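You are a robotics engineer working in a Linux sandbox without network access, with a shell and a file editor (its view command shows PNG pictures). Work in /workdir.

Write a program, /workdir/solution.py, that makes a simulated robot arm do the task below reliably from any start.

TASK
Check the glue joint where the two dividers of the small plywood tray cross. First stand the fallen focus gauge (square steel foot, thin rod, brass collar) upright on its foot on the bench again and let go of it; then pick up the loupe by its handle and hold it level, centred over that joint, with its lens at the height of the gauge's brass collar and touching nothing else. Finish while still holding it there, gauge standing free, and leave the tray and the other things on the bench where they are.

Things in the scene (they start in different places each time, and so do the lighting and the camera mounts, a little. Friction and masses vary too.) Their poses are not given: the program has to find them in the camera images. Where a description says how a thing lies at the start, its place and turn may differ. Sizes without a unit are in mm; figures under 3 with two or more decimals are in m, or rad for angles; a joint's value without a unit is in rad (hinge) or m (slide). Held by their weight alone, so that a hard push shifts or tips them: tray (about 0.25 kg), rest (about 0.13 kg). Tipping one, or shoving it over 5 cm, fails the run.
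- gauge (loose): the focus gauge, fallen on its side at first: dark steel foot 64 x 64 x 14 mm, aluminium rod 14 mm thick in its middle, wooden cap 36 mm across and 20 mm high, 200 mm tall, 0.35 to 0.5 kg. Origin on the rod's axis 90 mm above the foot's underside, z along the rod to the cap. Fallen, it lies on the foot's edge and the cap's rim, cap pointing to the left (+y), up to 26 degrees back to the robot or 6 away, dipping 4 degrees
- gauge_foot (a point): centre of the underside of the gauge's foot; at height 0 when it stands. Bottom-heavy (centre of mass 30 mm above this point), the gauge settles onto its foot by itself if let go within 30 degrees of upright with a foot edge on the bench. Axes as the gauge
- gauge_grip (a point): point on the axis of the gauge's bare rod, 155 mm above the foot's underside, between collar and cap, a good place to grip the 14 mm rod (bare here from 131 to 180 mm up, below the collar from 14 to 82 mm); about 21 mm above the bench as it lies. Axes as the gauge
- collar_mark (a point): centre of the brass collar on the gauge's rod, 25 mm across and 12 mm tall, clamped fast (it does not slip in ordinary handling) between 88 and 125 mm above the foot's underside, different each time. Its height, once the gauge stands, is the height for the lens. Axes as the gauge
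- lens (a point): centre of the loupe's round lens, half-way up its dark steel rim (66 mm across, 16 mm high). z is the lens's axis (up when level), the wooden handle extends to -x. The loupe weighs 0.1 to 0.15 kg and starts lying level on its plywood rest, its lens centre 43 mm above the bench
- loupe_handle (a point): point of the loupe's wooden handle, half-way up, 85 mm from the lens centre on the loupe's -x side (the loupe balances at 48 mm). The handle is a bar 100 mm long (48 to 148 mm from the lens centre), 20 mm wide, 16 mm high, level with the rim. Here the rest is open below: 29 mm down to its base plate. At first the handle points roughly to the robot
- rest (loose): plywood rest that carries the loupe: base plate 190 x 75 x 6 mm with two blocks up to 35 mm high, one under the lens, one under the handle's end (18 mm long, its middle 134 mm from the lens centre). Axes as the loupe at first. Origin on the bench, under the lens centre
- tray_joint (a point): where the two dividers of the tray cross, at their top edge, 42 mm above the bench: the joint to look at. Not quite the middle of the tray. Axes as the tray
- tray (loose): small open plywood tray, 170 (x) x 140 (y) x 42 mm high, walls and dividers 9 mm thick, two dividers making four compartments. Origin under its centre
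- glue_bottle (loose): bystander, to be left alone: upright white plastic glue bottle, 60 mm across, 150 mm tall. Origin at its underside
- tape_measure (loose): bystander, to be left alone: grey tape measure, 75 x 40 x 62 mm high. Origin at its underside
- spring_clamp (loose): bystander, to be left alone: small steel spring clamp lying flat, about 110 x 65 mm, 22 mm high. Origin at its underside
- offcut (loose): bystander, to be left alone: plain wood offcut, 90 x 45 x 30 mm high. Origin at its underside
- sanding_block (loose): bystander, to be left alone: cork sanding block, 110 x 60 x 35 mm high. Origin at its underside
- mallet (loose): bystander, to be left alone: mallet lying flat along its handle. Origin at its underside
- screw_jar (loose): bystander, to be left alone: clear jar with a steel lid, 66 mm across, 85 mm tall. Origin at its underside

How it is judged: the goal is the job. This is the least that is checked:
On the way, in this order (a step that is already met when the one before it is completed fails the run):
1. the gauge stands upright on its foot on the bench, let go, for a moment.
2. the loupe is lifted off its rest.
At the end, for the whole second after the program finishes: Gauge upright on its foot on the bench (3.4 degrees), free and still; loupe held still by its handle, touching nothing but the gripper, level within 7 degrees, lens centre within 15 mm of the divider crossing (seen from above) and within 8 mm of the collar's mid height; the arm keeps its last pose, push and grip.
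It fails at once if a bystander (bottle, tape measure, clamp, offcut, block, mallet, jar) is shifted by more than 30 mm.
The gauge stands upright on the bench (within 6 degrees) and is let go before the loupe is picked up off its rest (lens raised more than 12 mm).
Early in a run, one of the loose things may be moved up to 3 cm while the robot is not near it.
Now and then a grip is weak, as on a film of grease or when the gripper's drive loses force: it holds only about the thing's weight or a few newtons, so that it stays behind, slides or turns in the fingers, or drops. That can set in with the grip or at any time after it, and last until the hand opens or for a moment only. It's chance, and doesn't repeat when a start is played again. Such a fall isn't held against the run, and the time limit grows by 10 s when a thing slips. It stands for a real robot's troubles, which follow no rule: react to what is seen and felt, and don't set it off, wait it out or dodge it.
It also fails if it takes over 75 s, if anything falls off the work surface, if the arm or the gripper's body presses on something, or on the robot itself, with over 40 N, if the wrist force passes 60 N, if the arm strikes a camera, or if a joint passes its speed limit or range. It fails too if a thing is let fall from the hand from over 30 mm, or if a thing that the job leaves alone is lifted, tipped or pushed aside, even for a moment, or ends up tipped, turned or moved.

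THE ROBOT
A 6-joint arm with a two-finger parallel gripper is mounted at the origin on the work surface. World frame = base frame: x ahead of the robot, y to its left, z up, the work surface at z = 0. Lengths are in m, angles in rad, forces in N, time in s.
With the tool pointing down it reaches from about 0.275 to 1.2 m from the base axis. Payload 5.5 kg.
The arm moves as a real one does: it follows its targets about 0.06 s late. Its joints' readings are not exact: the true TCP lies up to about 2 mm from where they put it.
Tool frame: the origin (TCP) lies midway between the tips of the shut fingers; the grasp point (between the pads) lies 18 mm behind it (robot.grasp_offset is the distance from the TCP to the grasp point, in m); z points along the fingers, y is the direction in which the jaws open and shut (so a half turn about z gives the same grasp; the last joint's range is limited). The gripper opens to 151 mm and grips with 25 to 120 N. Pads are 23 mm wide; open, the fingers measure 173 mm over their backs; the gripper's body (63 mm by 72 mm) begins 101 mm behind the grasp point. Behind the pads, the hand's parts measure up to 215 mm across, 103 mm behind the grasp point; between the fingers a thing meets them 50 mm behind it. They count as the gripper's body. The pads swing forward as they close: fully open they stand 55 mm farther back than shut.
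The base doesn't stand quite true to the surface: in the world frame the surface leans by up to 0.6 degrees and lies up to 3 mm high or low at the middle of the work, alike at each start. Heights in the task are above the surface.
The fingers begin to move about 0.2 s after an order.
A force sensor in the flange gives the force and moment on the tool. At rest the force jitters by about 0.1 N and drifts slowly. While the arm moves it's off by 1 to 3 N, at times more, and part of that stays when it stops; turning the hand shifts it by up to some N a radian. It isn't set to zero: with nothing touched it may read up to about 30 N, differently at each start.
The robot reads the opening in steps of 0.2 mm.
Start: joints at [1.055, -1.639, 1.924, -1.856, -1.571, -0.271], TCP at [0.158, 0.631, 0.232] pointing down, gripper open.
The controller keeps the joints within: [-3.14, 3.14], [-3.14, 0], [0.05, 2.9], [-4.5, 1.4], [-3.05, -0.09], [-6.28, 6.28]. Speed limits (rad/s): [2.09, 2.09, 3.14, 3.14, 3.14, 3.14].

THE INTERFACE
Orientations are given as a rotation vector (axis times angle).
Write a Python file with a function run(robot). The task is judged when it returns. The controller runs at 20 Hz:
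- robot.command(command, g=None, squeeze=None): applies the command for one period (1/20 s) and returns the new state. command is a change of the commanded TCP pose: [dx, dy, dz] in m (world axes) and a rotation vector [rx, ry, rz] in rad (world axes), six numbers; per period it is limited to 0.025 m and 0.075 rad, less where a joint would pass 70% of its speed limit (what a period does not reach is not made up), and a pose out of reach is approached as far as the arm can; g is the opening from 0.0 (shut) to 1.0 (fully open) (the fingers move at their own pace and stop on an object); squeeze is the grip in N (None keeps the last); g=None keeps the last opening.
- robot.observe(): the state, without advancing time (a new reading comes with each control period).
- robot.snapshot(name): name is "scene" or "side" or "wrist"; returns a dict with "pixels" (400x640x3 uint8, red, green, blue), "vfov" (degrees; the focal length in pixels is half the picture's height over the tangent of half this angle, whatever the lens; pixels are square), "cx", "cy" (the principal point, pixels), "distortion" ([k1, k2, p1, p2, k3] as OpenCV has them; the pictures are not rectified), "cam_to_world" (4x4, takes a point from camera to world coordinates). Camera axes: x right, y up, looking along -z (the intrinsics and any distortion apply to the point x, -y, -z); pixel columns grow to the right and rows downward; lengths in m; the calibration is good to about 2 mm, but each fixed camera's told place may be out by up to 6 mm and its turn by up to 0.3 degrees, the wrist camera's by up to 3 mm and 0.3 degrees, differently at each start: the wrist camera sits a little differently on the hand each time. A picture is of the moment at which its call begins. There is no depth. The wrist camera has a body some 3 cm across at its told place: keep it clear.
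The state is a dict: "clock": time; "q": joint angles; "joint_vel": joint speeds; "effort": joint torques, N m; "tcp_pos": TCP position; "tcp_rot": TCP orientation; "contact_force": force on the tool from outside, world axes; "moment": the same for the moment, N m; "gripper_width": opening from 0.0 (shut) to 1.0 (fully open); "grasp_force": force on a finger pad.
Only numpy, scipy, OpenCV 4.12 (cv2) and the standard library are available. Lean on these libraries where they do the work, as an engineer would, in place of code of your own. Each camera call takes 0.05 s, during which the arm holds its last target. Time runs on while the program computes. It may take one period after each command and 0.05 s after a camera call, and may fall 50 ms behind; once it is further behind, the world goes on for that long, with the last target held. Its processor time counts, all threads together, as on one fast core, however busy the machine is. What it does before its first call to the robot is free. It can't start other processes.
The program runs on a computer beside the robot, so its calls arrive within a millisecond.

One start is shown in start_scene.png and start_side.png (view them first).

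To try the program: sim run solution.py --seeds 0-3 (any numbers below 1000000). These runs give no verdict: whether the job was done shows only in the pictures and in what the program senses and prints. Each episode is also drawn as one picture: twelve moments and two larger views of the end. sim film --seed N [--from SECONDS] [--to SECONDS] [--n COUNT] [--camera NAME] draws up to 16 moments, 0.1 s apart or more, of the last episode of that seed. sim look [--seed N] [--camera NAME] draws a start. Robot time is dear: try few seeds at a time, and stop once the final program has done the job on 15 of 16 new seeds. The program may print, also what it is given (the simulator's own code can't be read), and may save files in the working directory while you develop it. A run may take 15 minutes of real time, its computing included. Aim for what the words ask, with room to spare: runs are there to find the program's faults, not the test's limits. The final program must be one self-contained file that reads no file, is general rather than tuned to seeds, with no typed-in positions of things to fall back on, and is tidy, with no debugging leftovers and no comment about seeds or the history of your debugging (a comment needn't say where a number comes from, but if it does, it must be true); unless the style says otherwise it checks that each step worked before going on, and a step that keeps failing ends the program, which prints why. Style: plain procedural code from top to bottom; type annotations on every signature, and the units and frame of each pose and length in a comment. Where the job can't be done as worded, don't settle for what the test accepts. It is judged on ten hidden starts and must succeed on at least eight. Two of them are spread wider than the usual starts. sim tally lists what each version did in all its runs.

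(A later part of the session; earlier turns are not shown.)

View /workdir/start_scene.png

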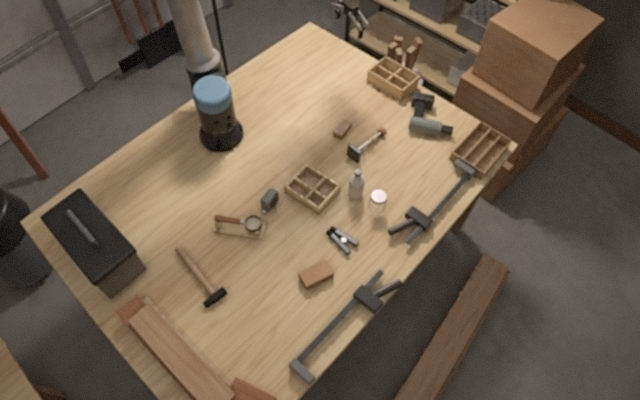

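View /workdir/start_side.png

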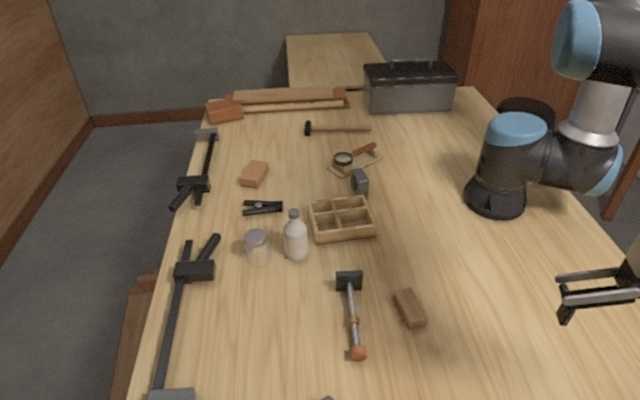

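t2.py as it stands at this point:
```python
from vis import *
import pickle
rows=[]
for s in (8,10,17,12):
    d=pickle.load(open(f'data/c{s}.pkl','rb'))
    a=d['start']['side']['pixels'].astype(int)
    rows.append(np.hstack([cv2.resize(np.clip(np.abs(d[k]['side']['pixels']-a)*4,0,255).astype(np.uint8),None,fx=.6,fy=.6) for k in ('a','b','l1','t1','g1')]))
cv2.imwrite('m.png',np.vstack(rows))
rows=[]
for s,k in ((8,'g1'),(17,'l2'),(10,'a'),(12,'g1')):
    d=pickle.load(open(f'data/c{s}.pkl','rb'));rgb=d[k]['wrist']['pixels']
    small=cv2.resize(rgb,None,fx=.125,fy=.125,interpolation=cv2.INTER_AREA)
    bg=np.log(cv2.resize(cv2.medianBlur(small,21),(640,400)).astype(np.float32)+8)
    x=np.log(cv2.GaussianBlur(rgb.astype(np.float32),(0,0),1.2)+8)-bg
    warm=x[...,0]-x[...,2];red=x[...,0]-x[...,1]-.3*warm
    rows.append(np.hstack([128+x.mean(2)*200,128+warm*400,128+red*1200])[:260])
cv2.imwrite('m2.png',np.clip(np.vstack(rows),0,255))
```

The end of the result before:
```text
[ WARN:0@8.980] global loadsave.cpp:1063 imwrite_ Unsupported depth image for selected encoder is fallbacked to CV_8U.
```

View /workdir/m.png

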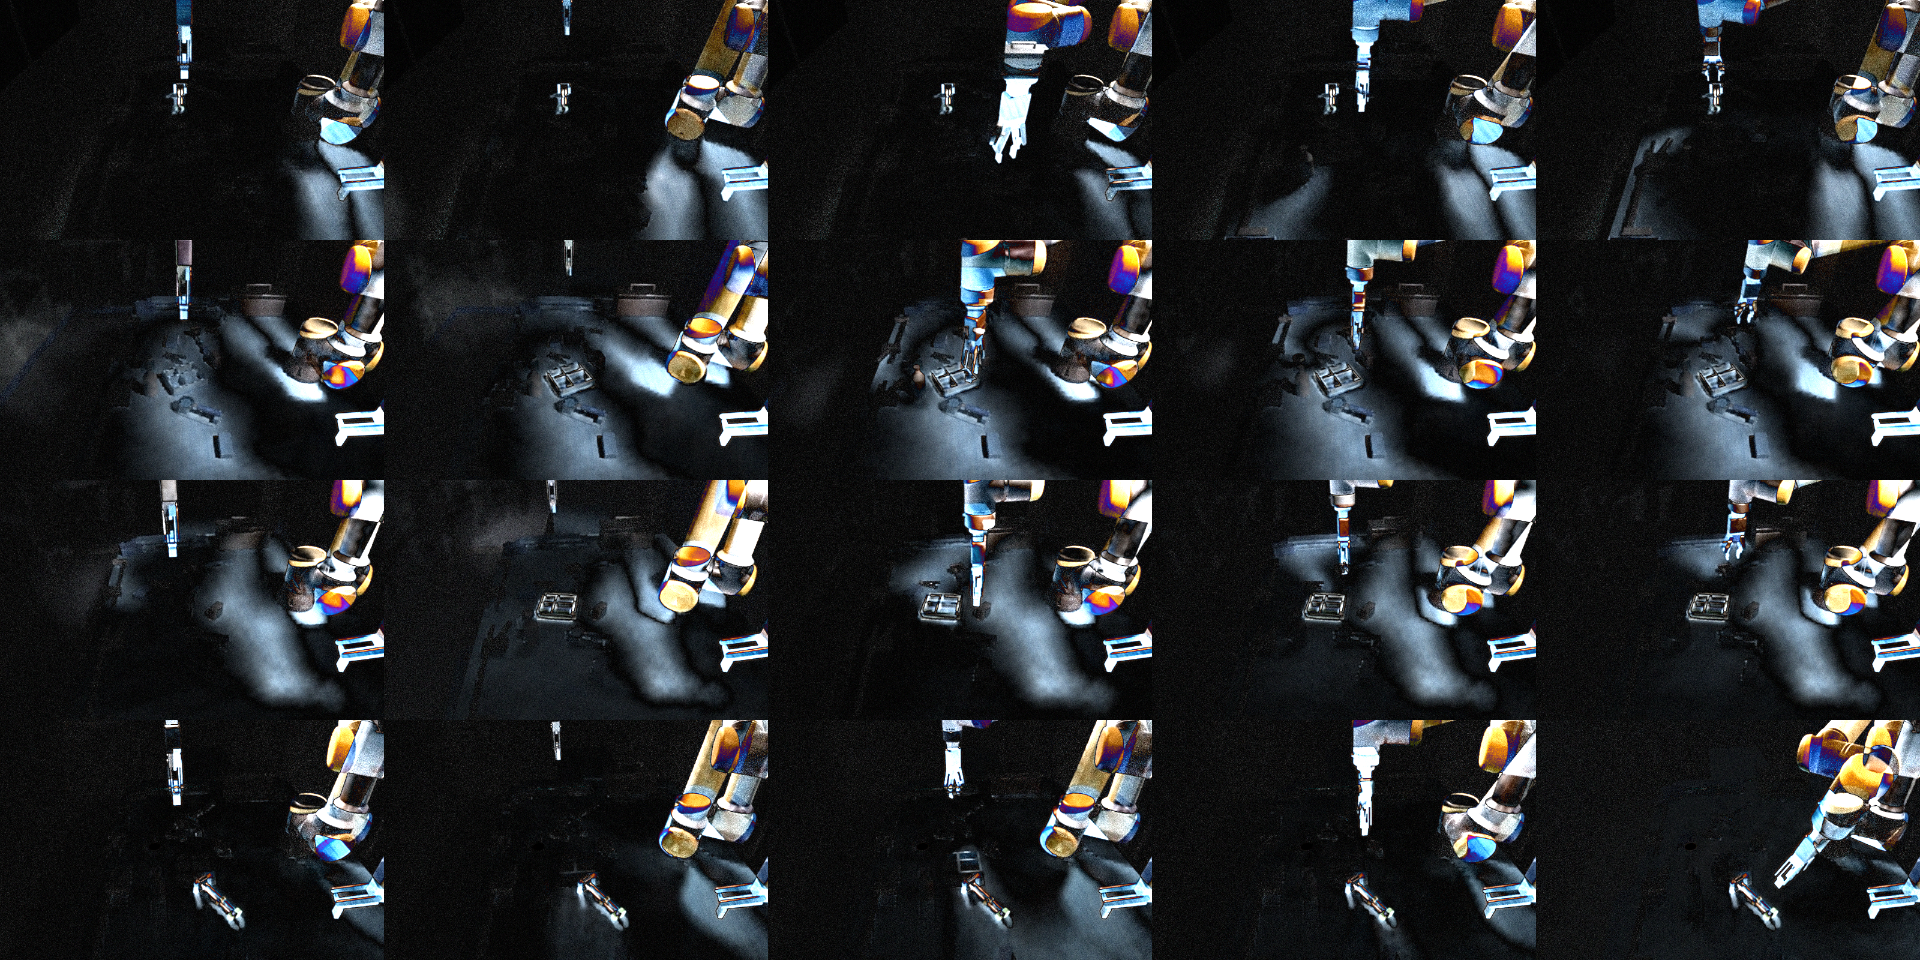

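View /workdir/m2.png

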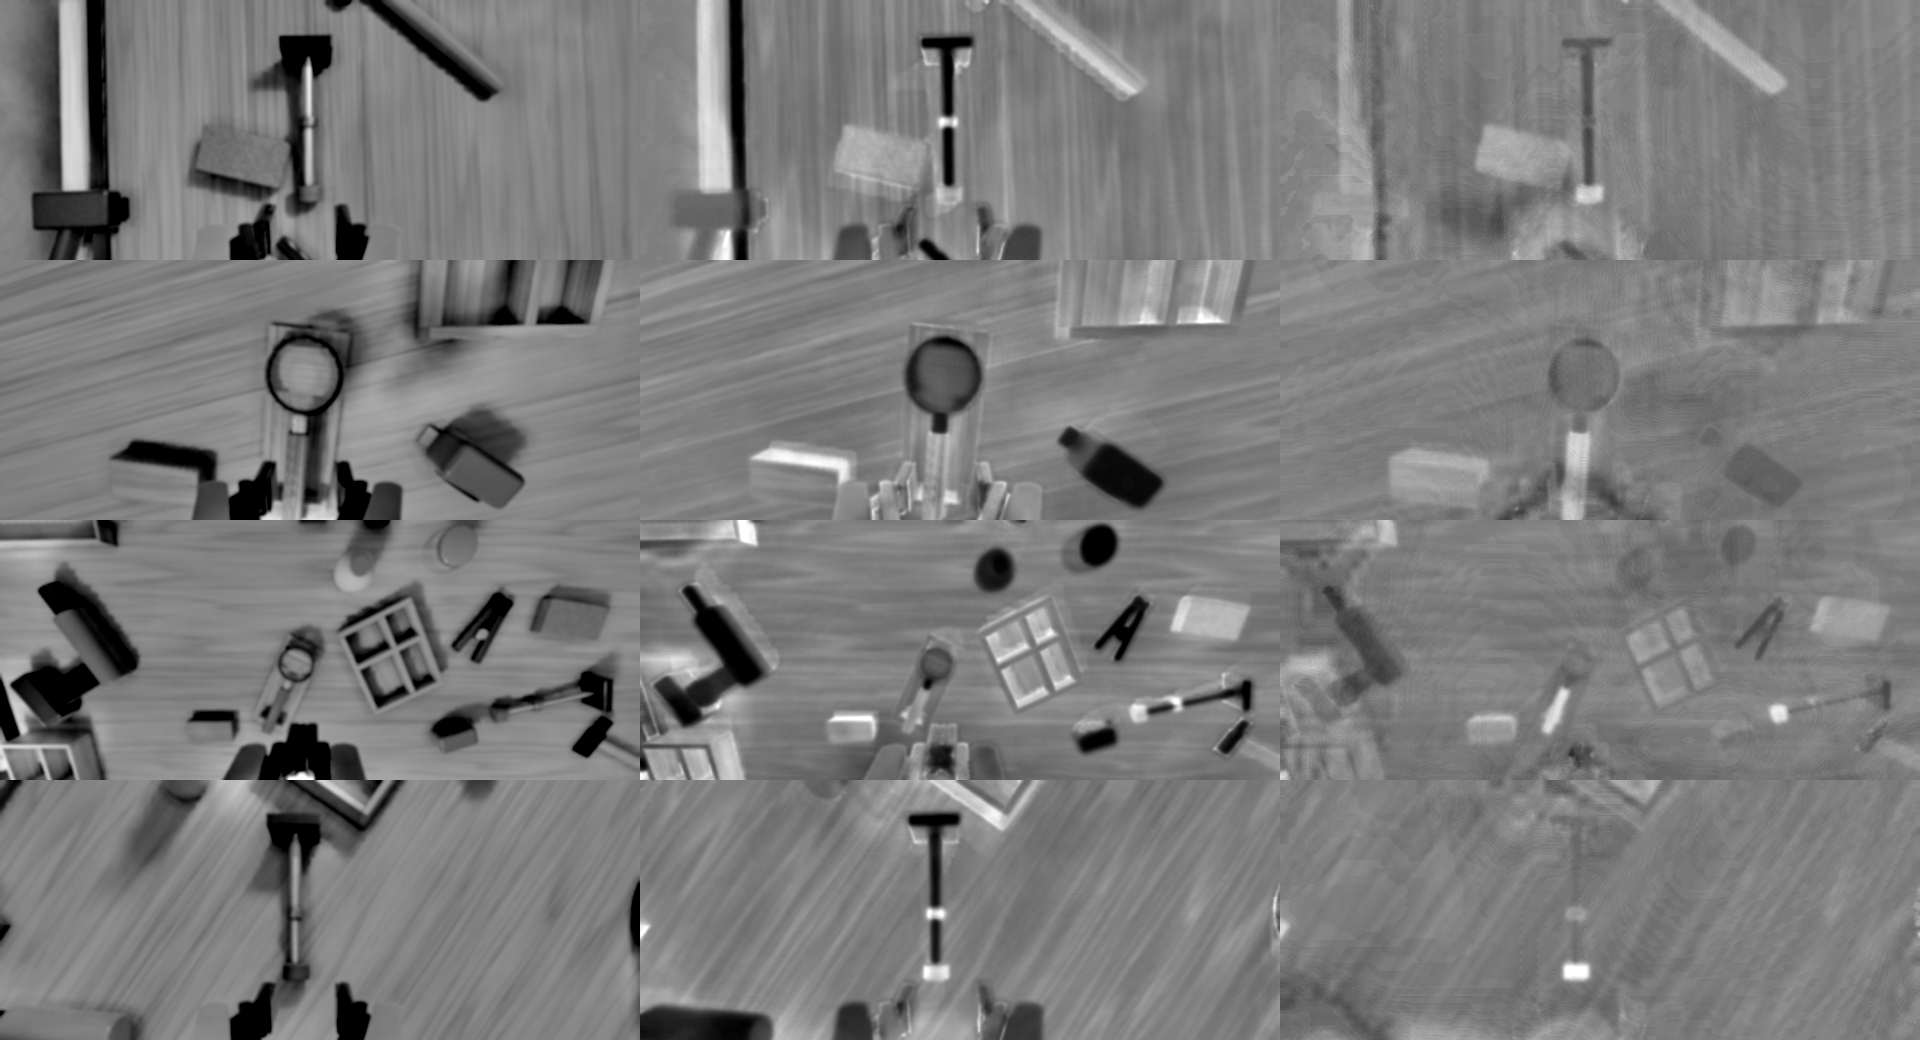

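```bash
cd /workdir; cat > solution.py <<'E'
"""Stand the focus gauge on its foot, then hold the loupe over the tray's joint.

Units are m, rad, N and s unless a comment says otherwise. A pose is a 4x4 matrix
that takes a thing's own frame to the world (robot base) frame. Frames of things:
  gauge  origin at the centre of the foot's underside, z along the rod to the cap,
         x pointing up while it lies
  loupe  origin at the lens centre, z along the lens axis, handle along -x
  tray   origin in the middle of its top face, x along its long side, z up
  tool   origin at the TCP, z along the fingers, y across the jaws, camera on +x
"""
from typing import Any, NamedTuple

import cv2
import numpy as np
from scipy.ndimage import gaussian_filter1d
from scipy.optimize import least_squares
from scipy.spatial import cKDTree
from scipy.spatial.transform import Rotation, Slerp

Array = np.ndarray
Area = tuple[float, float, float, float]  # x min, y min, x max, y max; m, world

PERIOD = 0.05  # s, one control period
STROKE = 0.151  # m, full opening of the jaws
PAD_HALF = 0.0115  # m, half the width of a pad
ATTEMPTS = 4  # tries of a step before the program gives up

WORK_AREA = (0.28, -0.60, 0.85, 0.60)  # m, world: the part of the bench that is searched
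SURVEY_POINTS = ((0.57, 0.22, 0.40), (0.57, -0.22, 0.40))  # m, world: TCP while surveying
TRAVEL_HEIGHT = 0.24  # m, world z of the TCP: above everything, the standing gauge included
CARRY_HEIGHT = 0.19  # m, world z of the lens: above the bottle
CELL = 0.004  # m, cell size of the top-down maps

FOOT_HALF = 0.032  # m, half the side of the gauge's foot
GAUGE_DIP = np.radians(4.3)  # rad, slope of the lying gauge towards its cap
GAUGE_AXIS_HEIGHT = 0.033  # m above the bench: origin of the lying gauge
ROD_DEPTH = 0.012  # m, tool -z: how far behind the fingertips the rod is held
HOVER = 0.006  # m, gap between foot and bench while the gauge is turned upright
TRAY_HEIGHT = 0.042  # m above the bench
LENS_ON_REST = 0.043  # m above the bench
HANDLE_GRIP = 0.070  # m, loupe -x: the pads lie wholly on the wood, near the balance point

# Pixels of the wrist picture that the hand may cover with the jaws up to 60 mm open.
HAND_PIXELS = np.array([[245, 192], [385, 192], [420, 215], [450, 400], [130, 400], [190, 215]])

LIGHT, WARM, RED, SEEN = range(4)  # channels of View.cues


class StepFailed(Exception):
    """A step of the job keeps failing; the message says why."""


class View(NamedTuple):
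    matrix: Array  # 3x4, world (m) to undistorted pixels
    eye: Array  # m, world: the camera's place
    cues: Array  # per pixel: brightness, warmth and redness relative to the bench, and 1 if usable


class Part(NamedTuple):
    corners: Array  # m, thing's frame: corners of one convex part
    look: tuple[float, float, float]  # weights of the cues that set it off from its surroundings


class Term(NamedTuple):
    cue: int
    height: float  # m above the thing's origin
    on: Array  # m, thing's heading frame (x, y): points on a feature
    off: Array  # m, same frame: points to compare them with
    contrast: float  # typical difference of the cue, on minus off


class Scene(NamedTuple):
    mount: Array  # m, wrist camera frame (x right, y down): correction of its told place
    tall: cKDTree  # m, world: points inside the tall bystanders
    views: list[View]  # the survey's wrist views


# ---------------------------------------------------------------- geometry

def pose(position: Any = (0, 0, 0), yaw: float = 0.0, pitch: float = 0.0, roll: float = 0.0) -> Array:
    """Pose from a position (m) and turns (rad) about z, then the new y, then the new x."""
    result = np.eye(4)
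    result[:3, :3] = Rotation.from_euler("ZYX", [yaw, pitch, roll]).as_matrix()
    result[:3, 3] = position
    return result


def hand_pose(position: Any, yaw: float, lean: float = 0.0) -> Array:
    """Tool pose pointing down at a place (m, world), camera towards yaw, leaning back by lean (rad)."""
    return pose(position, yaw, -lean, np.pi)


def moved(frame: Array, offset: Any) -> Array:
    """The pose shifted by an offset (m, world)."""
    return pose(offset) @ frame


def transform(frame: Array, points: Any) -> Array:
    """Points (m) given in a frame, expressed in that frame's parent."""
    return np.asarray(points) @ frame[:3, :3].T + frame[:3, 3]


def heading(direction: Array) -> float:
    """Angle (rad) of a world direction about the vertical."""
    return float(np.arctan2(direction[1], direction[0]))


def tilt(frame: Array) -> float:
    """Angle (rad) between a frame's z axis and the vertical."""
    return float(np.arccos(np.clip(frame[2, 2], -1, 1)))


def lattice(*axes_mm: Any) -> Array:
    """All combinations of coordinates given in mm, as points in m."""
    return np.stack(np.meshgrid(*axes_mm, indexing="ij"), -1).reshape(-1, len(axes_mm)) / 1000


def arc(radius_mm: float, first_deg: float, last_deg: float, count: int) -> Array:
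    """Points (m, x and y) on an arc about the origin."""
    angles = np.radians(np.linspace(first_deg, last_deg, count))
    return radius_mm / 1000 * np.c_[np.cos(angles), np.sin(angles)]


def cylinder(radius_mm: float, bottom_mm: float, top_mm: float) -> Array:
    """Corners (m) of a cylinder about the z axis."""
    ring = arc(radius_mm, 0, 350, 36)
    return np.vstack([np.c_[ring, np.full(len(ring), z / 1000)] for z in (bottom_mm, top_mm)])


def around(point: Array, reach: float) -> Area:
    """Square of the bench that extends by reach (m) on each side of a point (m, world)."""
    return point[0] - reach, point[1] - reach, point[0] + reach, point[1] + reach


def lying_gauge(middle: Array) -> Array:
    """Pose of the lying gauge from the heading frame (x to the cap) 90 mm up its rod."""
    return middle @ pose((-0.090, 0, 0), np.pi, -np.pi / 2 - GAUGE_DIP)


# ---------------------------------------------------------------- models of the things

STEEL, ALUMINIUM, REDWOOD, PLYWOOD = (-1, 0, 0), (0, -0.6, 0), (-0.3, 0, 4), (1, -0.7, 0)

GAUGE_PARTS = [
    Part(lattice([-32, 32], [-32, 32], [0, 14]), STEEL),
    Part(cylinder(7, 14, 82), ALUMINIUM),
    Part(cylinder(12.5, 82, 131), (0, 0, 0)),  # the collar is somewhere in here
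    Part(cylinder(7, 131, 180), ALUMINIUM),
    Part(cylinder(18, 180, 200), REDWOOD),
]
LOUPE_PARTS = [
    Part(cylinder(33, -8, 8), STEEL),
    Part(lattice([-46, -33], [-8, 8], [-8, 8]), (0, 0, 0)),  # ferrule
    Part(lattice([-148, -48], [-10, 10], [-8, 8]), REDWOOD),
]
TRAY_WALLS = (
    [Part(lattice([x - 4.5, x + 4.5], [-70, 70], [0]), PLYWOOD) for x in (-80.5, 80.5)]
    + [Part(lattice([-85, 85], [y - 4.5, y + 4.5], [0]), PLYWOOD) for y in (-65.5, 65.5)]
)

LOW_ROD, HIGH_ROD, HANDLE = [-60, -45, -30, -15], [45, 58, 70], [-65, -85, -105, -125, -140]  # mm, x
GAUGE_TERMS = [
    Term(LIGHT, 0.007, lattice([-83], [-22, -11, 0]), lattice([-60, -40], [-25]), -0.4),
    Term(LIGHT, 0.007, lattice([-83], [0, 11, 22]), lattice([-60, -40], [25]), -0.4),
    Term(WARM, -0.006, lattice(LOW_ROD, [0]), lattice(LOW_ROD, [-18, 18]), -0.35),
    Term(WARM, -0.009, lattice(HIGH_ROD, [0]), lattice(HIGH_ROD, [-18, 18]), -0.35),
    Term(RED, -0.009, lattice([97, 104], [-8, 8]), lattice([60, 125], [-14, 14]), 0.05),
]
LOUPE_TERMS = [
    Term(LIGHT, 0.003, arc(31, a, a + 60, 3), np.r_[arc(16, a, a + 60, 2), arc(43, a, a + 60, 2)], -0.2)
    for a in (15, 105, 195, 285)
] + [
    Term(WARM, 0.003, arc(15, 0, 300, 6), arc(45, 0, 300, 6), -0.2),
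    Term(RED, 0.003, lattice(HANDLE[:2], [-3, 3]), lattice(HANDLE[:2], [-22, 22]), 0.05),
    Term(RED, 0.003, lattice(HANDLE[2:], [-3, 3]), lattice(HANDLE[2:], [-22, 22]), 0.05),
]
TRAY_TERMS = [
    Term(cue, 0.0, on, off, contrast)
    for cue, contrast in ((LIGHT, 0.15), (WARM, -0.15))
    for side in (-1, 1)
    for on, off in (
        (lattice([side * 80.5], [-45, -25, 25, 45]), lattice([side * 69], [-45, -25, 25, 45])),
        (lattice([-60, -35, 35, 60], [side * 65.5]), lattice([-60, -35, 35, 60], [side * 54])),
    )
]

# m, tool frame: points on the nearly shut hand, the wrist and the camera's body.
HAND_POINTS = np.vstack([
    lattice([-20, 20], [-45, 0, 45], [-50, -75, -100]),
    lattice([-34, 0, 34], [-40, 0, 40], range(-120, -290, -30)),
    lattice([77, 107], [-7, 23], [-209, -239]),
])


# ---------------------------------------------------------------- pictures

def intrinsics(shot: dict) -> Array:
    """Camera matrix (pixels) of a snapshot."""
    focal = shot["pixels"].shape[0] / 2 / np.tan(np.radians(shot["vfov"]) / 2)
    return np.array([[focal, 0, shot["cx"]], [0, focal, shot["cy"]], [0, 0, 1]])


def make_view(shot: dict, mount: Array | None = None) -> View:
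    """Undistort a snapshot and work out its cues; mount (see Scene) is given for the wrist camera."""
    camera = intrinsics(shot)
    rgb = cv2.undistort(shot["pixels"], camera, np.asarray(shot["distortion"], float))
    frame = np.asarray(shot["cam_to_world"]) @ np.diag([1.0, -1, -1, 1])
    typical = np.median(rgb[60:200:4, 160:480:4], axis=(0, 1))
    seen = np.ones(rgb.shape[:2], np.float32)
    if mount is not None:
        frame = frame @ pose(mount)
        cv2.fillPoly(seen, [HAND_PIXELS], 0)
        cv2.fillPoly(rgb, [HAND_PIXELS], typical.tolist())
    small = cv2.resize(rgb, None, fx=0.125, fy=0.125, interpolation=cv2.INTER_AREA)
    bench = cv2.resize(cv2.medianBlur(small, 11 if mount is None else 25), rgb.shape[1::-1])
    red, green, blue = cv2.split((rgb + np.float32(8)) / (bench + np.float32(8)))
    warm = np.log(red / blue)
    cues = [
        np.minimum((red + green + blue) / 3 - 1, 0.4),
        np.clip(warm / max(0.25, float(np.log(typical[0] / typical[2]))), -1, 1),
        np.clip(np.log(red / green) - 0.3 * warm, -0.15, 0.15),
    ]
    return View(camera @ np.linalg.inv(frame)[:3], frame[:3, 3], cv2.merge([c * seen for c in cues] + [seen]))


def calibrate_mount(shots: list[dict], tool: Array) -> Array:
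    """Correction of the wrist camera's place (see Scene) that puts the shut fingertips on the TCP.

    tool is the tool's pose at the last of the snapshots, which all show the shut hand.
    """
    camera = intrinsics(shots[-1])
    frame = np.asarray(shots[-1]["cam_to_world"]) @ np.diag([1.0, -1, -1, 1])
    tip = transform(np.linalg.inv(frame) @ tool, [PAD_HALF, 0, 0])  # m, camera frame
    told = (camera @ tip / tip[2])[:2]
    grey = np.max([cv2.cvtColor(shot["pixels"], cv2.COLOR_RGB2GRAY) for shot in shots], axis=0)
    patch = cv2.getRectSubPix(grey, (61, 41), tuple(told), patchType=cv2.CV_32F)
    patch = cv2.resize(patch, None, fx=5, fy=5, interpolation=cv2.INTER_LINEAR)
    dark = patch < (np.median(patch[:30]) + np.median(patch[150:, 125:180])) / 2
    top = len(dark) - np.argmin(dark.sum(axis=1)[::-1] > 70)
    columns = np.nonzero(dark[top + 10:top + 45])[1]
    if not len(columns):
        return np.zeros(3)
    error = (np.array([columns.mean(), top - 0.5]) - (152, 102)) / 5 * tip[2] / camera[0, 0]
    return np.r_[-error, 0] if np.linalg.norm(error) < 0.007 else np.zeros(3)


def project(view: View, points: Array) -> Array:
    """Pixels of points (m, world)."""
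    image = points @ view.matrix[:, :3].T + view.matrix[:, 3]
    return image[..., :2] / image[..., 2:]


def sample(view: View, pixels: Array) -> Array:
    """Cues at a two-dimensional array of pixels."""
    return cv2.remap(view.cues, pixels.astype(np.float32), None, cv2.INTER_LINEAR)


def top_down(view: View, area: Area, height: float) -> Array:
    """Cues on the level plane at a height (m, world z); rows run along y, columns along x."""
    plane = np.array([[CELL, 0, area[0]], [0, CELL, area[1]], [0, 0, height], [0, 0, 1]])
    size = round((area[2] - area[0]) / CELL), round((area[3] - area[1]) / CELL)
    return cv2.warpPerspective(view.cues, view.matrix @ plane, size, flags=cv2.INTER_LINEAR | cv2.WARP_INVERSE_MAP)


def search(views: list[View], terms: list[Term], area: Area, height: float, yaws_deg: range) -> tuple[float, Array]:
    """Best match of a template whose origin is at a height (m, world z): score (0 to 1) and heading frame."""
    pad = 40  # cells
    padded = tuple(np.add(area, np.array([-1, -1, 1, 1]) * pad * CELL))
    maps = {}
    for level in {term.height for term in terms}:
        total = sum(top_down(view, padded, height + level) for view in views)
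        maps[level] = cv2.split(total / np.maximum(total[..., SEEN:], 1))
    rows, columns = np.subtract(total.shape[:2], 2 * pad)
    best = 0.0, np.eye(4)
    for yaw in np.radians(yaws_deg):
        turn = pose(yaw=yaw)[:2, :2]
        score = np.ones((rows, columns), np.float32)
        for term in terms:
            cue = maps[term.height][term.cue]
            on, off = (
                sum(cue[j:j + rows, i:i + columns] for i, j in np.rint(points @ turn.T / CELL).astype(int) + pad)
                / len(points) for points in (term.on, term.off)
            )
            score *= np.tanh(np.maximum((on - off) / term.contrast, 0)) + 0.05
        _, peak, _, (i, j) = cv2.minMaxLoc(score)
        peak **= 1 / len(terms)
        if peak > best[0]:
            best = peak, pose((area[0] + i * CELL, area[1] + j * CELL, height), yaw)
    return best


def outline(view: View, parts: list[Part], frame: Array) -> tuple[Array, Array, Array]:
    """Points (m, thing's frame) on a thing's outline in a view, their outward pixel normals and looks."""
    hulls = []
    for part in parts:
        pixels = project(view, transform(frame, part.corners))
        order = cv2.convexHull(pixels.astype(np.float32), returnPoints=False)[:, 0]
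        order = np.r_[order, order[0]]
        sides = np.diff(pixels[order], axis=0)
        lengths = np.linalg.norm(sides, axis=1) + 1e-9
        hulls.append((order, pixels[order[:-1]], sides[:, ::-1] * (1, -1) / lengths[:, None], lengths))
    found = []
    for index, (part, (order, _, normals, lengths)) in enumerate(zip(parts, hulls)):
        marks = np.r_[0, np.cumsum(lengths)]
        steps = np.arange(1.0, marks[-1], 2.5)
        points = np.stack([np.interp(steps, marks, part.corners[order, k]) for k in range(3)], -1)
        pixels = project(view, transform(frame, points))
        keep = np.full(len(points), any(part.look))
        for _, starts, others, _ in hulls[:index] + hulls[index + 1:]:
            keep &= (pixels @ others.T - np.sum(starts * others, axis=1)).max(axis=1) > 2
        normals = normals[np.searchsorted(marks, steps) - 1]
        found.append((points[keep], normals[keep], np.tile(part.look, (keep.sum(), 1))))
    return tuple(np.vstack(column) for column in zip(*found))


def find_edges(view: View, parts: list[Part], frame: Array, reach: float) -> tuple[Array, Array, Array, Array]:
    """Strongest edge within reach (pixels) of each visible outline point.

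    Returns the points (m, thing's frame), their pixel normals, the edges' pixels and their strengths.
    """
    points, normals, looks = outline(view, parts, frame)
    offsets = np.arange(-reach - 2, reach + 2.01, 0.25)
    pixels = project(view, transform(frame, points))
    cues = sample(view, pixels[:, None] + offsets[:, None] * normals[:, None])
    slope = -4 * gaussian_filter1d(np.einsum("nmc,nc->nm", cues[..., :SEEN], looks), 3, axis=1, order=1)
    peak = np.argmax(slope * np.exp(-0.5 * (offsets / reach) ** 2), axis=1)
    keep = cues[..., SEEN].min(axis=1) > 0.99
    edges = pixels + offsets[peak, None] * normals
    return points[keep], normals[keep], edges[keep], slope[np.arange(len(peak)), peak][keep]


def fit(views: list[View], parts: list[Part], guess: Array, lean: float, reach: float = 7.0) -> tuple[float, Array]:
    """Fit a thing's outline to the views: the share of it that lies on edges, and the pose.

    lean (rad) is how far the thing may be expected to be tilted from the guess; reach (pixels)
    is how far off the guess may be.
    """
    spread = np.array([0.02, 0.02, 0.02, lean, lean, 0.2, 0.3])  # m and rad (world), outline's growth (pixels)

    def placed(x: Array) -> Array:
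        change = x * spread
        frame = moved(guess, change[:3])
        frame[:3, :3] = Rotation.from_rotvec(change[3:6]).as_matrix() @ guess[:3, :3]
        return frame

    def misses(x: Array) -> Array:
        frame = placed(x)
        return np.concatenate([
            np.sum((project(view, transform(frame, points)) - edges) * normals, axis=1) + x[6] * spread[6]
            for view, (points, normals, edges, _) in zip(views, matches)
        ])

    x = np.zeros(7)
    for span in (reach, max(2, reach * 0.6), max(2, reach * 0.35), 2.0):
        matches = [find_edges(view, parts, placed(x), span) for view in views]
        strength = np.concatenate([match[3] for match in matches])
        if len(strength) < 30:
            return 0.0, guess
        weight = np.sqrt(np.clip(strength / 0.08, 0, 1))
        x = least_squares(lambda x: np.r_[weight * misses(x), x], x, loss="cauchy", f_scale=span / 3, max_nfev=8).x
    return float(np.mean((np.abs(misses(x)) < 1.2) & (strength > 0.025))), placed(x)


def find_collar(views: list[View], gauge: Array) -> float:
    """Distance (m) of the collar's middle from the foot's underside, from the brass on the grey rod."""
    marks = np.arange(0.060, 0.155, 0.0005)  # m, gauge z
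    warmth = np.zeros(len(marks))
    for view in views:
        facing = np.degrees(heading(transform(np.linalg.inv(gauge), view.eye)))
        points = np.array([[(x, y, z) for z in marks] for x, y in arc(12.5, facing - 20, facing + 20, 5)])
        warmth += sample(view, project(view, transform(gauge, points)))[..., WARM].mean(axis=0) / len(views)
    smooth = gaussian_filter1d(warmth, 8)
    peak = int(np.argmax(np.where((marks > 0.084) & (marks < 0.129), smooth, -np.inf)))
    contrast = smooth[peak] - np.median(warmth)
    if contrast < 0.3:
        raise StepFailed("the collar does not show on the gauge's rod")
    brass = (warmth > np.median(warmth) + contrast / 2) & (np.abs(marks - marks[peak]) < 0.012)
    return float(marks[brass].mean())


def find_joint(view: View, tray: Array) -> Array:
    """Crossing of the dividers (m, tray frame): the light ridge across each of the tray's axes."""
    across = np.arange(-0.045, 0.045, 0.0005)  # m
    joint = np.zeros(3)
    for axis, half in ((0, 0.055), (1, 0.070)):
        points = np.zeros((40, len(across), 3))
        points[..., axis] = across
        points[..., 1 - axis] = np.linspace(-half, half, 40)[:, None]
        profile = np.median(sample(view, project(view, transform(tray, points)))[..., :SEEN] @ PLYWOOD, axis=0)
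        slope = gaussian_filter1d(profile, 2, order=1)
        width = 18  # samples across a divider
        ridge = np.sqrt(np.maximum(slope[:-width], 0)) + np.sqrt(np.maximum(-slope[width:], 0))
        joint[axis] = across[np.argmax(ridge) + width // 2]
    return joint


def find_tall_things(views: list[View]) -> cKDTree:
    """Points (m, world) 50 to 150 mm up that look grey or white from all sides: bottle, jar and tape."""
    points = [np.array([[0.0, 0.0, -1.0]])]  # one point far under the bench keeps the tree from being empty
    for height in np.arange(0.05, 0.151, 0.0125):
        maps = np.array([cv2.GaussianBlur(top_down(view, WORK_AREA, height), (0, 0), 1) for view in views])
        seen = maps[..., SEEN] > 0.9
        grey = maps[..., WARM] < -0.2
        j, i = np.nonzero(np.all(grey | ~seen, axis=0) & (seen.sum(axis=0) >= 3))
        points.append(np.c_[WORK_AREA[0] + i * CELL, WORK_AREA[1] + j * CELL, np.full(len(i), height)])
    return cKDTree(np.vstack(points))


def clutter(view: View, points: Array) -> Array:
    """For a two-dimensional array of points (m, world): 0 where bare bench shows, up to 1 where a thing does."""
    cues = sample(view, project(view, points))
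    odd = np.max([-cues[..., LIGHT] / 0.5, np.abs(cues[..., WARM]) / 0.3, cues[..., RED] / 0.025], axis=0)
    return np.maximum(np.clip(2 * odd - 1, 0, 1), 1 - cues[..., SEEN])


# ---------------------------------------------------------------- motion

def tool_pose(robot: Any) -> Array:
    """Pose of the tool as the arm reads it."""
    state = robot.observe()
    frame = pose(state["tcp_pos"])
    frame[:3, :3] = Rotation.from_rotvec(state["tcp_rot"]).as_matrix()
    return frame


def jaw_gap(robot: Any) -> float:
    """Opening of the jaws (m)."""
    return robot.observe()["gripper_width"] * STROKE


def wait(robot: Any, periods: int) -> Array:
    """Hold still; returns the mean force on the tool (N, world)."""
    return np.mean([robot.command(np.zeros(6))["contact_force"] for _ in range(periods)], axis=0)


def move(robot: Any, path: list[Array], speed: float = 0.4, turn: float = 1.0,
         guard: float = np.inf, holding: bool = False) -> bool:
    """Go from rest through tool poses at a speed (m/s) and turn rate (rad/s), and come to rest.

    Stops early and returns False if the force on the tool changes by more than guard (N),
    or if it is holding something and the jaws fall shut.
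    """
    frames = np.array([tool_pose(robot)] + path)
    places, turns = frames[:, :3, 3], Rotation.from_matrix(frames[:, :3, :3])
    spans = np.maximum(np.linalg.norm(np.diff(places, axis=0), axis=1) / speed,
                       (turns[1:] * turns[:-1].inv()).magnitude() / turn)
    times = np.r_[0, np.cumsum(spans + 1e-6)]
    progress = np.r_[0, np.cumsum(np.convolve(np.ones(int(times[-1] / PERIOD) + 1), np.hanning(9)[1:-1]))]
    progress = progress / progress[-1] * times[-1]
    places = np.stack([np.interp(progress, times, places[:, k]) for k in range(3)], -1)
    turns = Slerp(times, turns)(progress)
    steps = np.c_[np.diff(places, axis=0), (turns[1:] * turns[:-1].inv()).as_rotvec()]
    force = wait(robot, 2) if guard < np.inf else np.zeros(3)
    for index, step in enumerate(steps):
        state = robot.command(step)
        if np.linalg.norm(state["contact_force"] - force) > guard:
            robot.command(-steps[max(0, index - 1):index + 1].sum(axis=0))
            wait(robot, 4)
            return False
        if holding and jaw_gap(robot) < 0.007:
            for share in (0.75, 0.5, 0.25, 0, 0, 0, 0):
                robot.command(step * share)
            return False
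    wait(robot, 3)
    return True


def travel(robot: Any, goal: Array) -> None:
    """Go to a tool pose over the top of everything on the bench."""
    over = [moved(frame, (0, 0, max(0, TRAVEL_HEIGHT - frame[2, 3]))) for frame in (tool_pose(robot), goal)]
    for _ in range(2):
        move(robot, over + [goal])
        if np.abs(tool_pose(robot) - goal).max() < 0.004:
            return
        over = []
    raise StepFailed(f"the arm cannot reach {np.round(goal[:3, 3], 3)}")


def order_jaws(robot: Any, gap: float, squeeze: float | None = None) -> None:
    """Start the jaws towards a gap (m), with a grip (N)."""
    robot.command(np.zeros(6), g=gap / STROKE, squeeze=squeeze)


def set_jaws(robot: Any, gap: float, squeeze: float | None = None) -> float:
    """Move the jaws towards a gap (m) until they stop; returns the gap reached (m)."""
    order_jaws(robot, gap, squeeze)
    wait(robot, 5)
    for _ in range(20):
        before = jaw_gap(robot)
        wait(robot, 2)
        if abs(jaw_gap(robot) - before) < 0.0005:
            break
    return jaw_gap(robot)


def look(robot: Any, scene: Scene) -> View:
    """A view from the wrist camera."""
    return make_view(robot.snapshot("wrist"), scene.mount)


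def look_at(robot: Any, scene: Scene, point: Array, yaw: float, height: float = TRAVEL_HEIGHT) -> View:
    """Look down on a point (m, world), clear of the fingers, with the TCP at a height (m, world z)."""
    travel(robot, hand_pose((point[0], point[1], height), yaw) @ pose((-0.075, 0, 0)))
    return look(robot, scene)


def clearance(scene: Scene, tools: list[Array]) -> float:
    """Least distance (m) of the hand, at any of these tool poses, from the tall bystanders."""
    return float(scene.tall.query(np.vstack([transform(tool, HAND_POINTS) for tool in tools]))[0].min())


# ---------------------------------------------------------------- the survey

def survey(robot: Any) -> tuple[Scene, Array, Array, Array]:
    """Look over the bench: the scene, and rough heading frames of the gauge, the loupe and the tray."""
    fixed = [robot.snapshot(name) for name in ("scene", "side")]
    order_jaws(robot, 0.0)
    start = tool_pose(robot)
    rise = [moved(start, (0.03, -0.03, 0.08))]
    shots = []
    for point in SURVEY_POINTS:
        move(robot, rise + [hand_pose(point, 0.0)], speed=0.45)
        shots.append(robot.snapshot("wrist"))
        rise = []
    mount = calibrate_mount(shots, tool_pose(robot))
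    wrist = [make_view(shot, mount) for shot in shots]
    views = [make_view(shot) for shot in fixed] + wrist
    return (
        Scene(mount, find_tall_things(views), wrist),
        search(views, GAUGE_TERMS, WORK_AREA, GAUGE_AXIS_HEIGHT, range(30, 151, 4))[1],
        search(views, LOUPE_TERMS, WORK_AREA, LENS_ON_REST, range(-84, 85, 6))[1],
        search(views, TRAY_TERMS, WORK_AREA, TRAY_HEIGHT, range(-90, 90, 5))[1],
    )
E
cat > t3.py <<'E'
from solution import *
import pickle,time
np.set_printoptions(precision=4,suppress=True)
def draw(shot,v,parts,T):
    im=cv2.undistort(shot['pixels'],intrinsics(shot),shot['distortion'])[:,:,::-1]
    p=project(v,transform(T,outline(v,parts,T)[0]));c=np.clip(p.mean(0).astype(int),(80,110),(560,290))
    im=cv2.resize(im[c[1]-110:c[1]+110,c[0]-80:c[0]+80],None,fx=2,fy=2,interpolation=cv2.INTER_CUBIC)
    for q in np.rint((p-c+(80,110))*2+.5).astype(int): cv2.circle(im,tuple(q),0,(0,255,0))
    return im
if __name__=='__main__':
  rows=[]
  for s in (8,10,17,12):
    d=pickle.load(open(f'data/c{s}.pkl','rb'));t=time.time()
    m=calibrate_mount([d[k]['wrist'] for k in 'ab'],d['b']['tcp']);print(s,'mount',m)
    V={k:make_view(d[k]['wrist'],m) for k in ('a','b','l1','l2','t1','g1','g2')}
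    vs=[make_view(d['start'][n]) for n in ('scene','side')]+[V['a'],V['b']]
    R=[search(vs,GAUGE_TERMS,WORK_AREA,GAUGE_AXIS_HEIGHT,range(30,151,4)),search(vs,LOUPE_TERMS,WORK_AREA,LENS_ON_REST,range(-84,85,6)),search(vs,TRAY_TERMS,WORK_AREA,TRAY_HEIGHT,range(-90,90,5))]
    row=[]
    for r,terms,parts,h,ks in zip(R,(GAUGE_TERMS,LOUPE_TERMS,TRAY_TERMS),(GAUGE_PARTS,LOUPE_PARTS,TRAY_WALLS),(.033,.043,.042),(['g1','g2'],['l1','l2'],['t1','b'])):
        y=int(np.degrees(heading(r[1][:,0])));sc,T=search([V[ks[0]]],terms,around(r[1][:3,3],.05),h,range(y-30,y+31,3))
        print(' coarse %.2f'%r[0],r[1][:3,3],y,'local %.2f'%sc)
        if parts is GAUGE_PARTS:T=lying_gauge(T)
        for kk in ([ks[0]],[ks[1]],ks):
            t0=time.time();q,F=fit([V[k] for k in kk],parts,T,.03 if parts is LOUPE_PARTS else .003)
            print('   ',kk,'%.2f'%q,F[:3,3]-(0,0,h),F[:3,2],'%.2fs'%(time.time()-t0),find_collar([V[k] for k in kk],F) if parts is GAUGE_PARTS else find_joint(V[kk[0]],F) if parts is TRAY_WALLS else '')
        row+=[draw(d[k]['wrist'],V[k],parts,F) for k in ks]
    rows.append(np.hstack(row))
    P=find_tall_things(vs).data
    print([ (round(z,3),int((abs(P[:,2]-z)<1e-4).sum())) for z in np.unique(P[:,2]).tolist()])
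  cv2.imwrite('m.png',np.vstack(rows))
E
python3 t3.py
```

View /workdir/m.png

```text
8 mount [ 0.0016 -0.0019  0.    ]
 coarse 0.77 [ 0.628 -0.268  0.033] 86 local 0.79
    ['g1'] 0.94 [ 0.6259 -0.3631 -0.0063] [ 0.0201  0.997  -0.0747] 0.07s 0.10000000000000003
    ['g2'] 0.98 [ 0.6255 -0.3633 -0.0043] [ 0.0239  0.9969 -0.0748] 0.05s 0.10050000000000002
    ['g1', 'g2'] 0.98 [ 0.6255 -0.3607 -0.0013] [ 0.0224  0.997  -0.0746] 0.07s 0.09900000000000005
 coarse 0.78 [0.456 0.332 0.043] 6 local 0.96
    ['l1'] 0.94 [ 0.4483  0.3431 -0.0108] [0.0148 0.0077 0.9999] 0.06s 
    ['l2'] 0.94 [ 0.4489  0.3427 -0.0065] [ 0.0079 -0.012   0.9999] 0.06s 
    ['l1', 'l2'] 0.95 [ 0.4486  0.343  -0.0091] [ 0.0167 -0.0121  0.9998] 0.08s 
 coarse 0.95 [0.584 0.104 0.042] 15 local 1.02
    ['t1'] 0.97 [ 0.5844  0.1099 -0.0031] [-0.0008  0.0001  1.    ] 0.06s [ 0.0145 -0.012   0.    ]
    ['b'] 0.90 [ 0.585   0.1107 -0.0086] [-0.0004  0.0011  1.    ] 0.05s [ 0.0145 -0.0125  0.    ]
    ['t1', 'b'] 0.90 [ 0.5846  0.1097 -0.0052] [-0.0001 -0.0005  1.    ] 0.08s [ 0.0145 -0.0115  0.    ]
[(-1.0, 1), (0.05, 307), (0.062, 316), (0.075, 316), (0.087, 293), (0.1, 194), (0.112, 120), (0.125, 85), (0.137, 55), (0.15, 43)]
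10 mount [ 0.0028 -0.0023  0.    ]
 coarse 0.77 [ 0.52  -0.248  0.033] 106 local 0.76
    ['g1'] 1.00 [ 0.5415 -0.3388 -0.0007] [-0.2765  0.9581 -0.0746] 0.06s 0.11850000000000005
    ['g2'] 1.00 [ 0.5416 -0.3412 -0.0048] [-0.2764  0.9581 -0.0753] 0.07s 0.12075000000000007
    ['g1', 'g2'] 1.00 [ 0.5415 -0.3403 -0.0037] [-0.2752  0.9585 -0.0749] 0.09s 0.11975000000000005
 coarse 0.79 [0.596 0.248 0.043] -24 local 0.84
    ['l1'] 0.97 [ 0.5919  0.2484 -0.0105] [-0.0004 -0.0026  1.    ] 0.05s 
    ['l2'] 0.97 [ 0.5915  0.2486 -0.0099] [-0.0077 -0.02    0.9998] 0.06s 
    ['l1', 'l2'] 0.96 [ 0.5916  0.2486 -0.0108] [-0.0057 -0.0154  0.9999] 0.07s 
 coarse 0.91 [0.6   0.084 0.042] 29 local 1.04
    ['t1'] 0.91 [ 0.5869  0.0841 -0.0052] [-0.0001  0.0249  0.9997] 0.08s [ 0.014 -0.013  0.   ]
    ['b'] 0.92 [ 0.5866  0.0855 -0.0091] [-0.0005  0.0007  1.    ] 0.05s [ 0.0135 -0.013   0.    ]
    ['t1', 'b'] 0.91 [ 0.5869  0.0839 -0.0058] [-0.0004  0.012   0.9999] 0.10s [ 0.014  -0.0125  0.    ]
[(-1.0, 1), (0.05, 462), (0.062, 407), (0.075, 381), (0.087, 277), (0.1, 148), (0.112, 96), (0.125, 79), (0.137, 61), (0.15, 37)]
17 mount [0.001  0.0002 0.    ]
 coarse 0.80 [ 0.508 -0.248  0.033] 98 local 0.79
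    ['g1'] 0.99 [ 0.5194 -0.3399  0.0007] [-0.155   0.9851 -0.0749] 0.06s 0.11275000000000003
    ['g2'] 1.00 [ 0.5199 -0.3424 -0.0033] [-0.1584  0.9845 -0.0753] 0.06s 0.11525000000000006
    ['g1', 'g2'] 1.00 [ 0.5196 -0.3409 -0.0016] [-0.1564  0.9848 -0.0754] 0.09s 0.11400000000000005
 coarse 0.86 [0.548 0.196 0.043] -18 local 0.82
    ['l1'] 0.94 [ 0.5456  0.1987 -0.0143] [0.0009 0.0015 1.    ] 0.07s 
    ['l2'] 0.62 [0.5496 0.1936 0.0205] [-0.0003 -0.0055  1.    ] 0.08s 
    ['l1', 'l2'] 0.70 [0.5492 0.1959 0.0136] [-0.1384 -0.5344  0.8338] 0.10s 
 coarse 0.99 [ 0.6   -0.012  0.042] -9 local 1.05
    ['t1'] 0.87 [ 0.6193  0.0044 -0.0009] [0.0013 0.0414 0.9991] 0.10s [ 0.0145 -0.013   0.    ]
    ['b'] 0.97 [ 0.6203  0.0034 -0.0045] [0.0004 0.0005 1.    ] 0.06s [ 0.0135 -0.012   0.    ]
    ['t1', 'b'] 0.88 [ 0.6196  0.0036 -0.0031] [0.0011 0.0008 1.    ] 0.12s [ 0.014 -0.012  0.   ]
[(-1.0, 1), (0.05, 791), (0.062, 673), (0.075, 559), (0.087, 423), (0.1, 303), (0.112, 172), (0.125, 129), (0.137, 106), (0.15, 67)]
12 mount [ 0.0022 -0.0019  0.    ]
 coarse 0.73 [0.46  0.3   0.033] 126 local 0.90
    ['g1'] 0.98 [0.5278 0.2328 0.0011] [-0.5554  0.8282 -0.075 ] 0.06s 0.11500000000000005
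    ['g2'] 0.88 [ 0.5305  0.2297 -0.0047] [-0.559   0.8257 -0.0757] 0.07s 0.11825000000000005
    ['g1', 'g2'] 0.93 [ 0.5283  0.2322 -0.0009] [-0.5569  0.8271 -0.0754] 0.08s 0.11600000000000005
 coarse 0.93 [ 0.592 -0.28   0.043] -48 local 0.91
    ['l1'] 0.99 [ 0.5891 -0.2832 -0.0072] [-0.0005 -0.0015  1.    ] 0.05s 
    ['l2'] 0.99 [ 0.589  -0.2834 -0.0052] [-0.0003  0.0003  1.    ] 0.05s 
    ['l1', 'l2'] 0.99 [ 0.589  -0.2834 -0.0058] [ 0.0011 -0.0004  1.    ] 0.07s 
 coarse 1.02 [0.544 0.104 0.042] 0 local 1.04
    ['t1'] 0.93 [ 0.5441  0.1043 -0.0017] [-0.001  -0.0001  1.    ] 0.05s [ 0.014 -0.012  0.   ]
    ['b'] 0.99 [ 0.5452  0.1047 -0.0023] [-0.0007 -0.002   1.    ] 0.05s [ 0.014  -0.0115  0.    ]
    ['t1', 'b'] 0.94 [ 0.5444  0.1043 -0.002 ] [-0.0001 -0.0045  1.    ] 0.09s [ 0.0135 -0.0115  0.    ]
[(-1.0, 1), (0.05, 621), (0.062, 584), (0.075, 529), (0.087, 364), (0.1, 208), (0.112, 110), (0.125, 81), (0.137, 63), (0.15, 32)]
```

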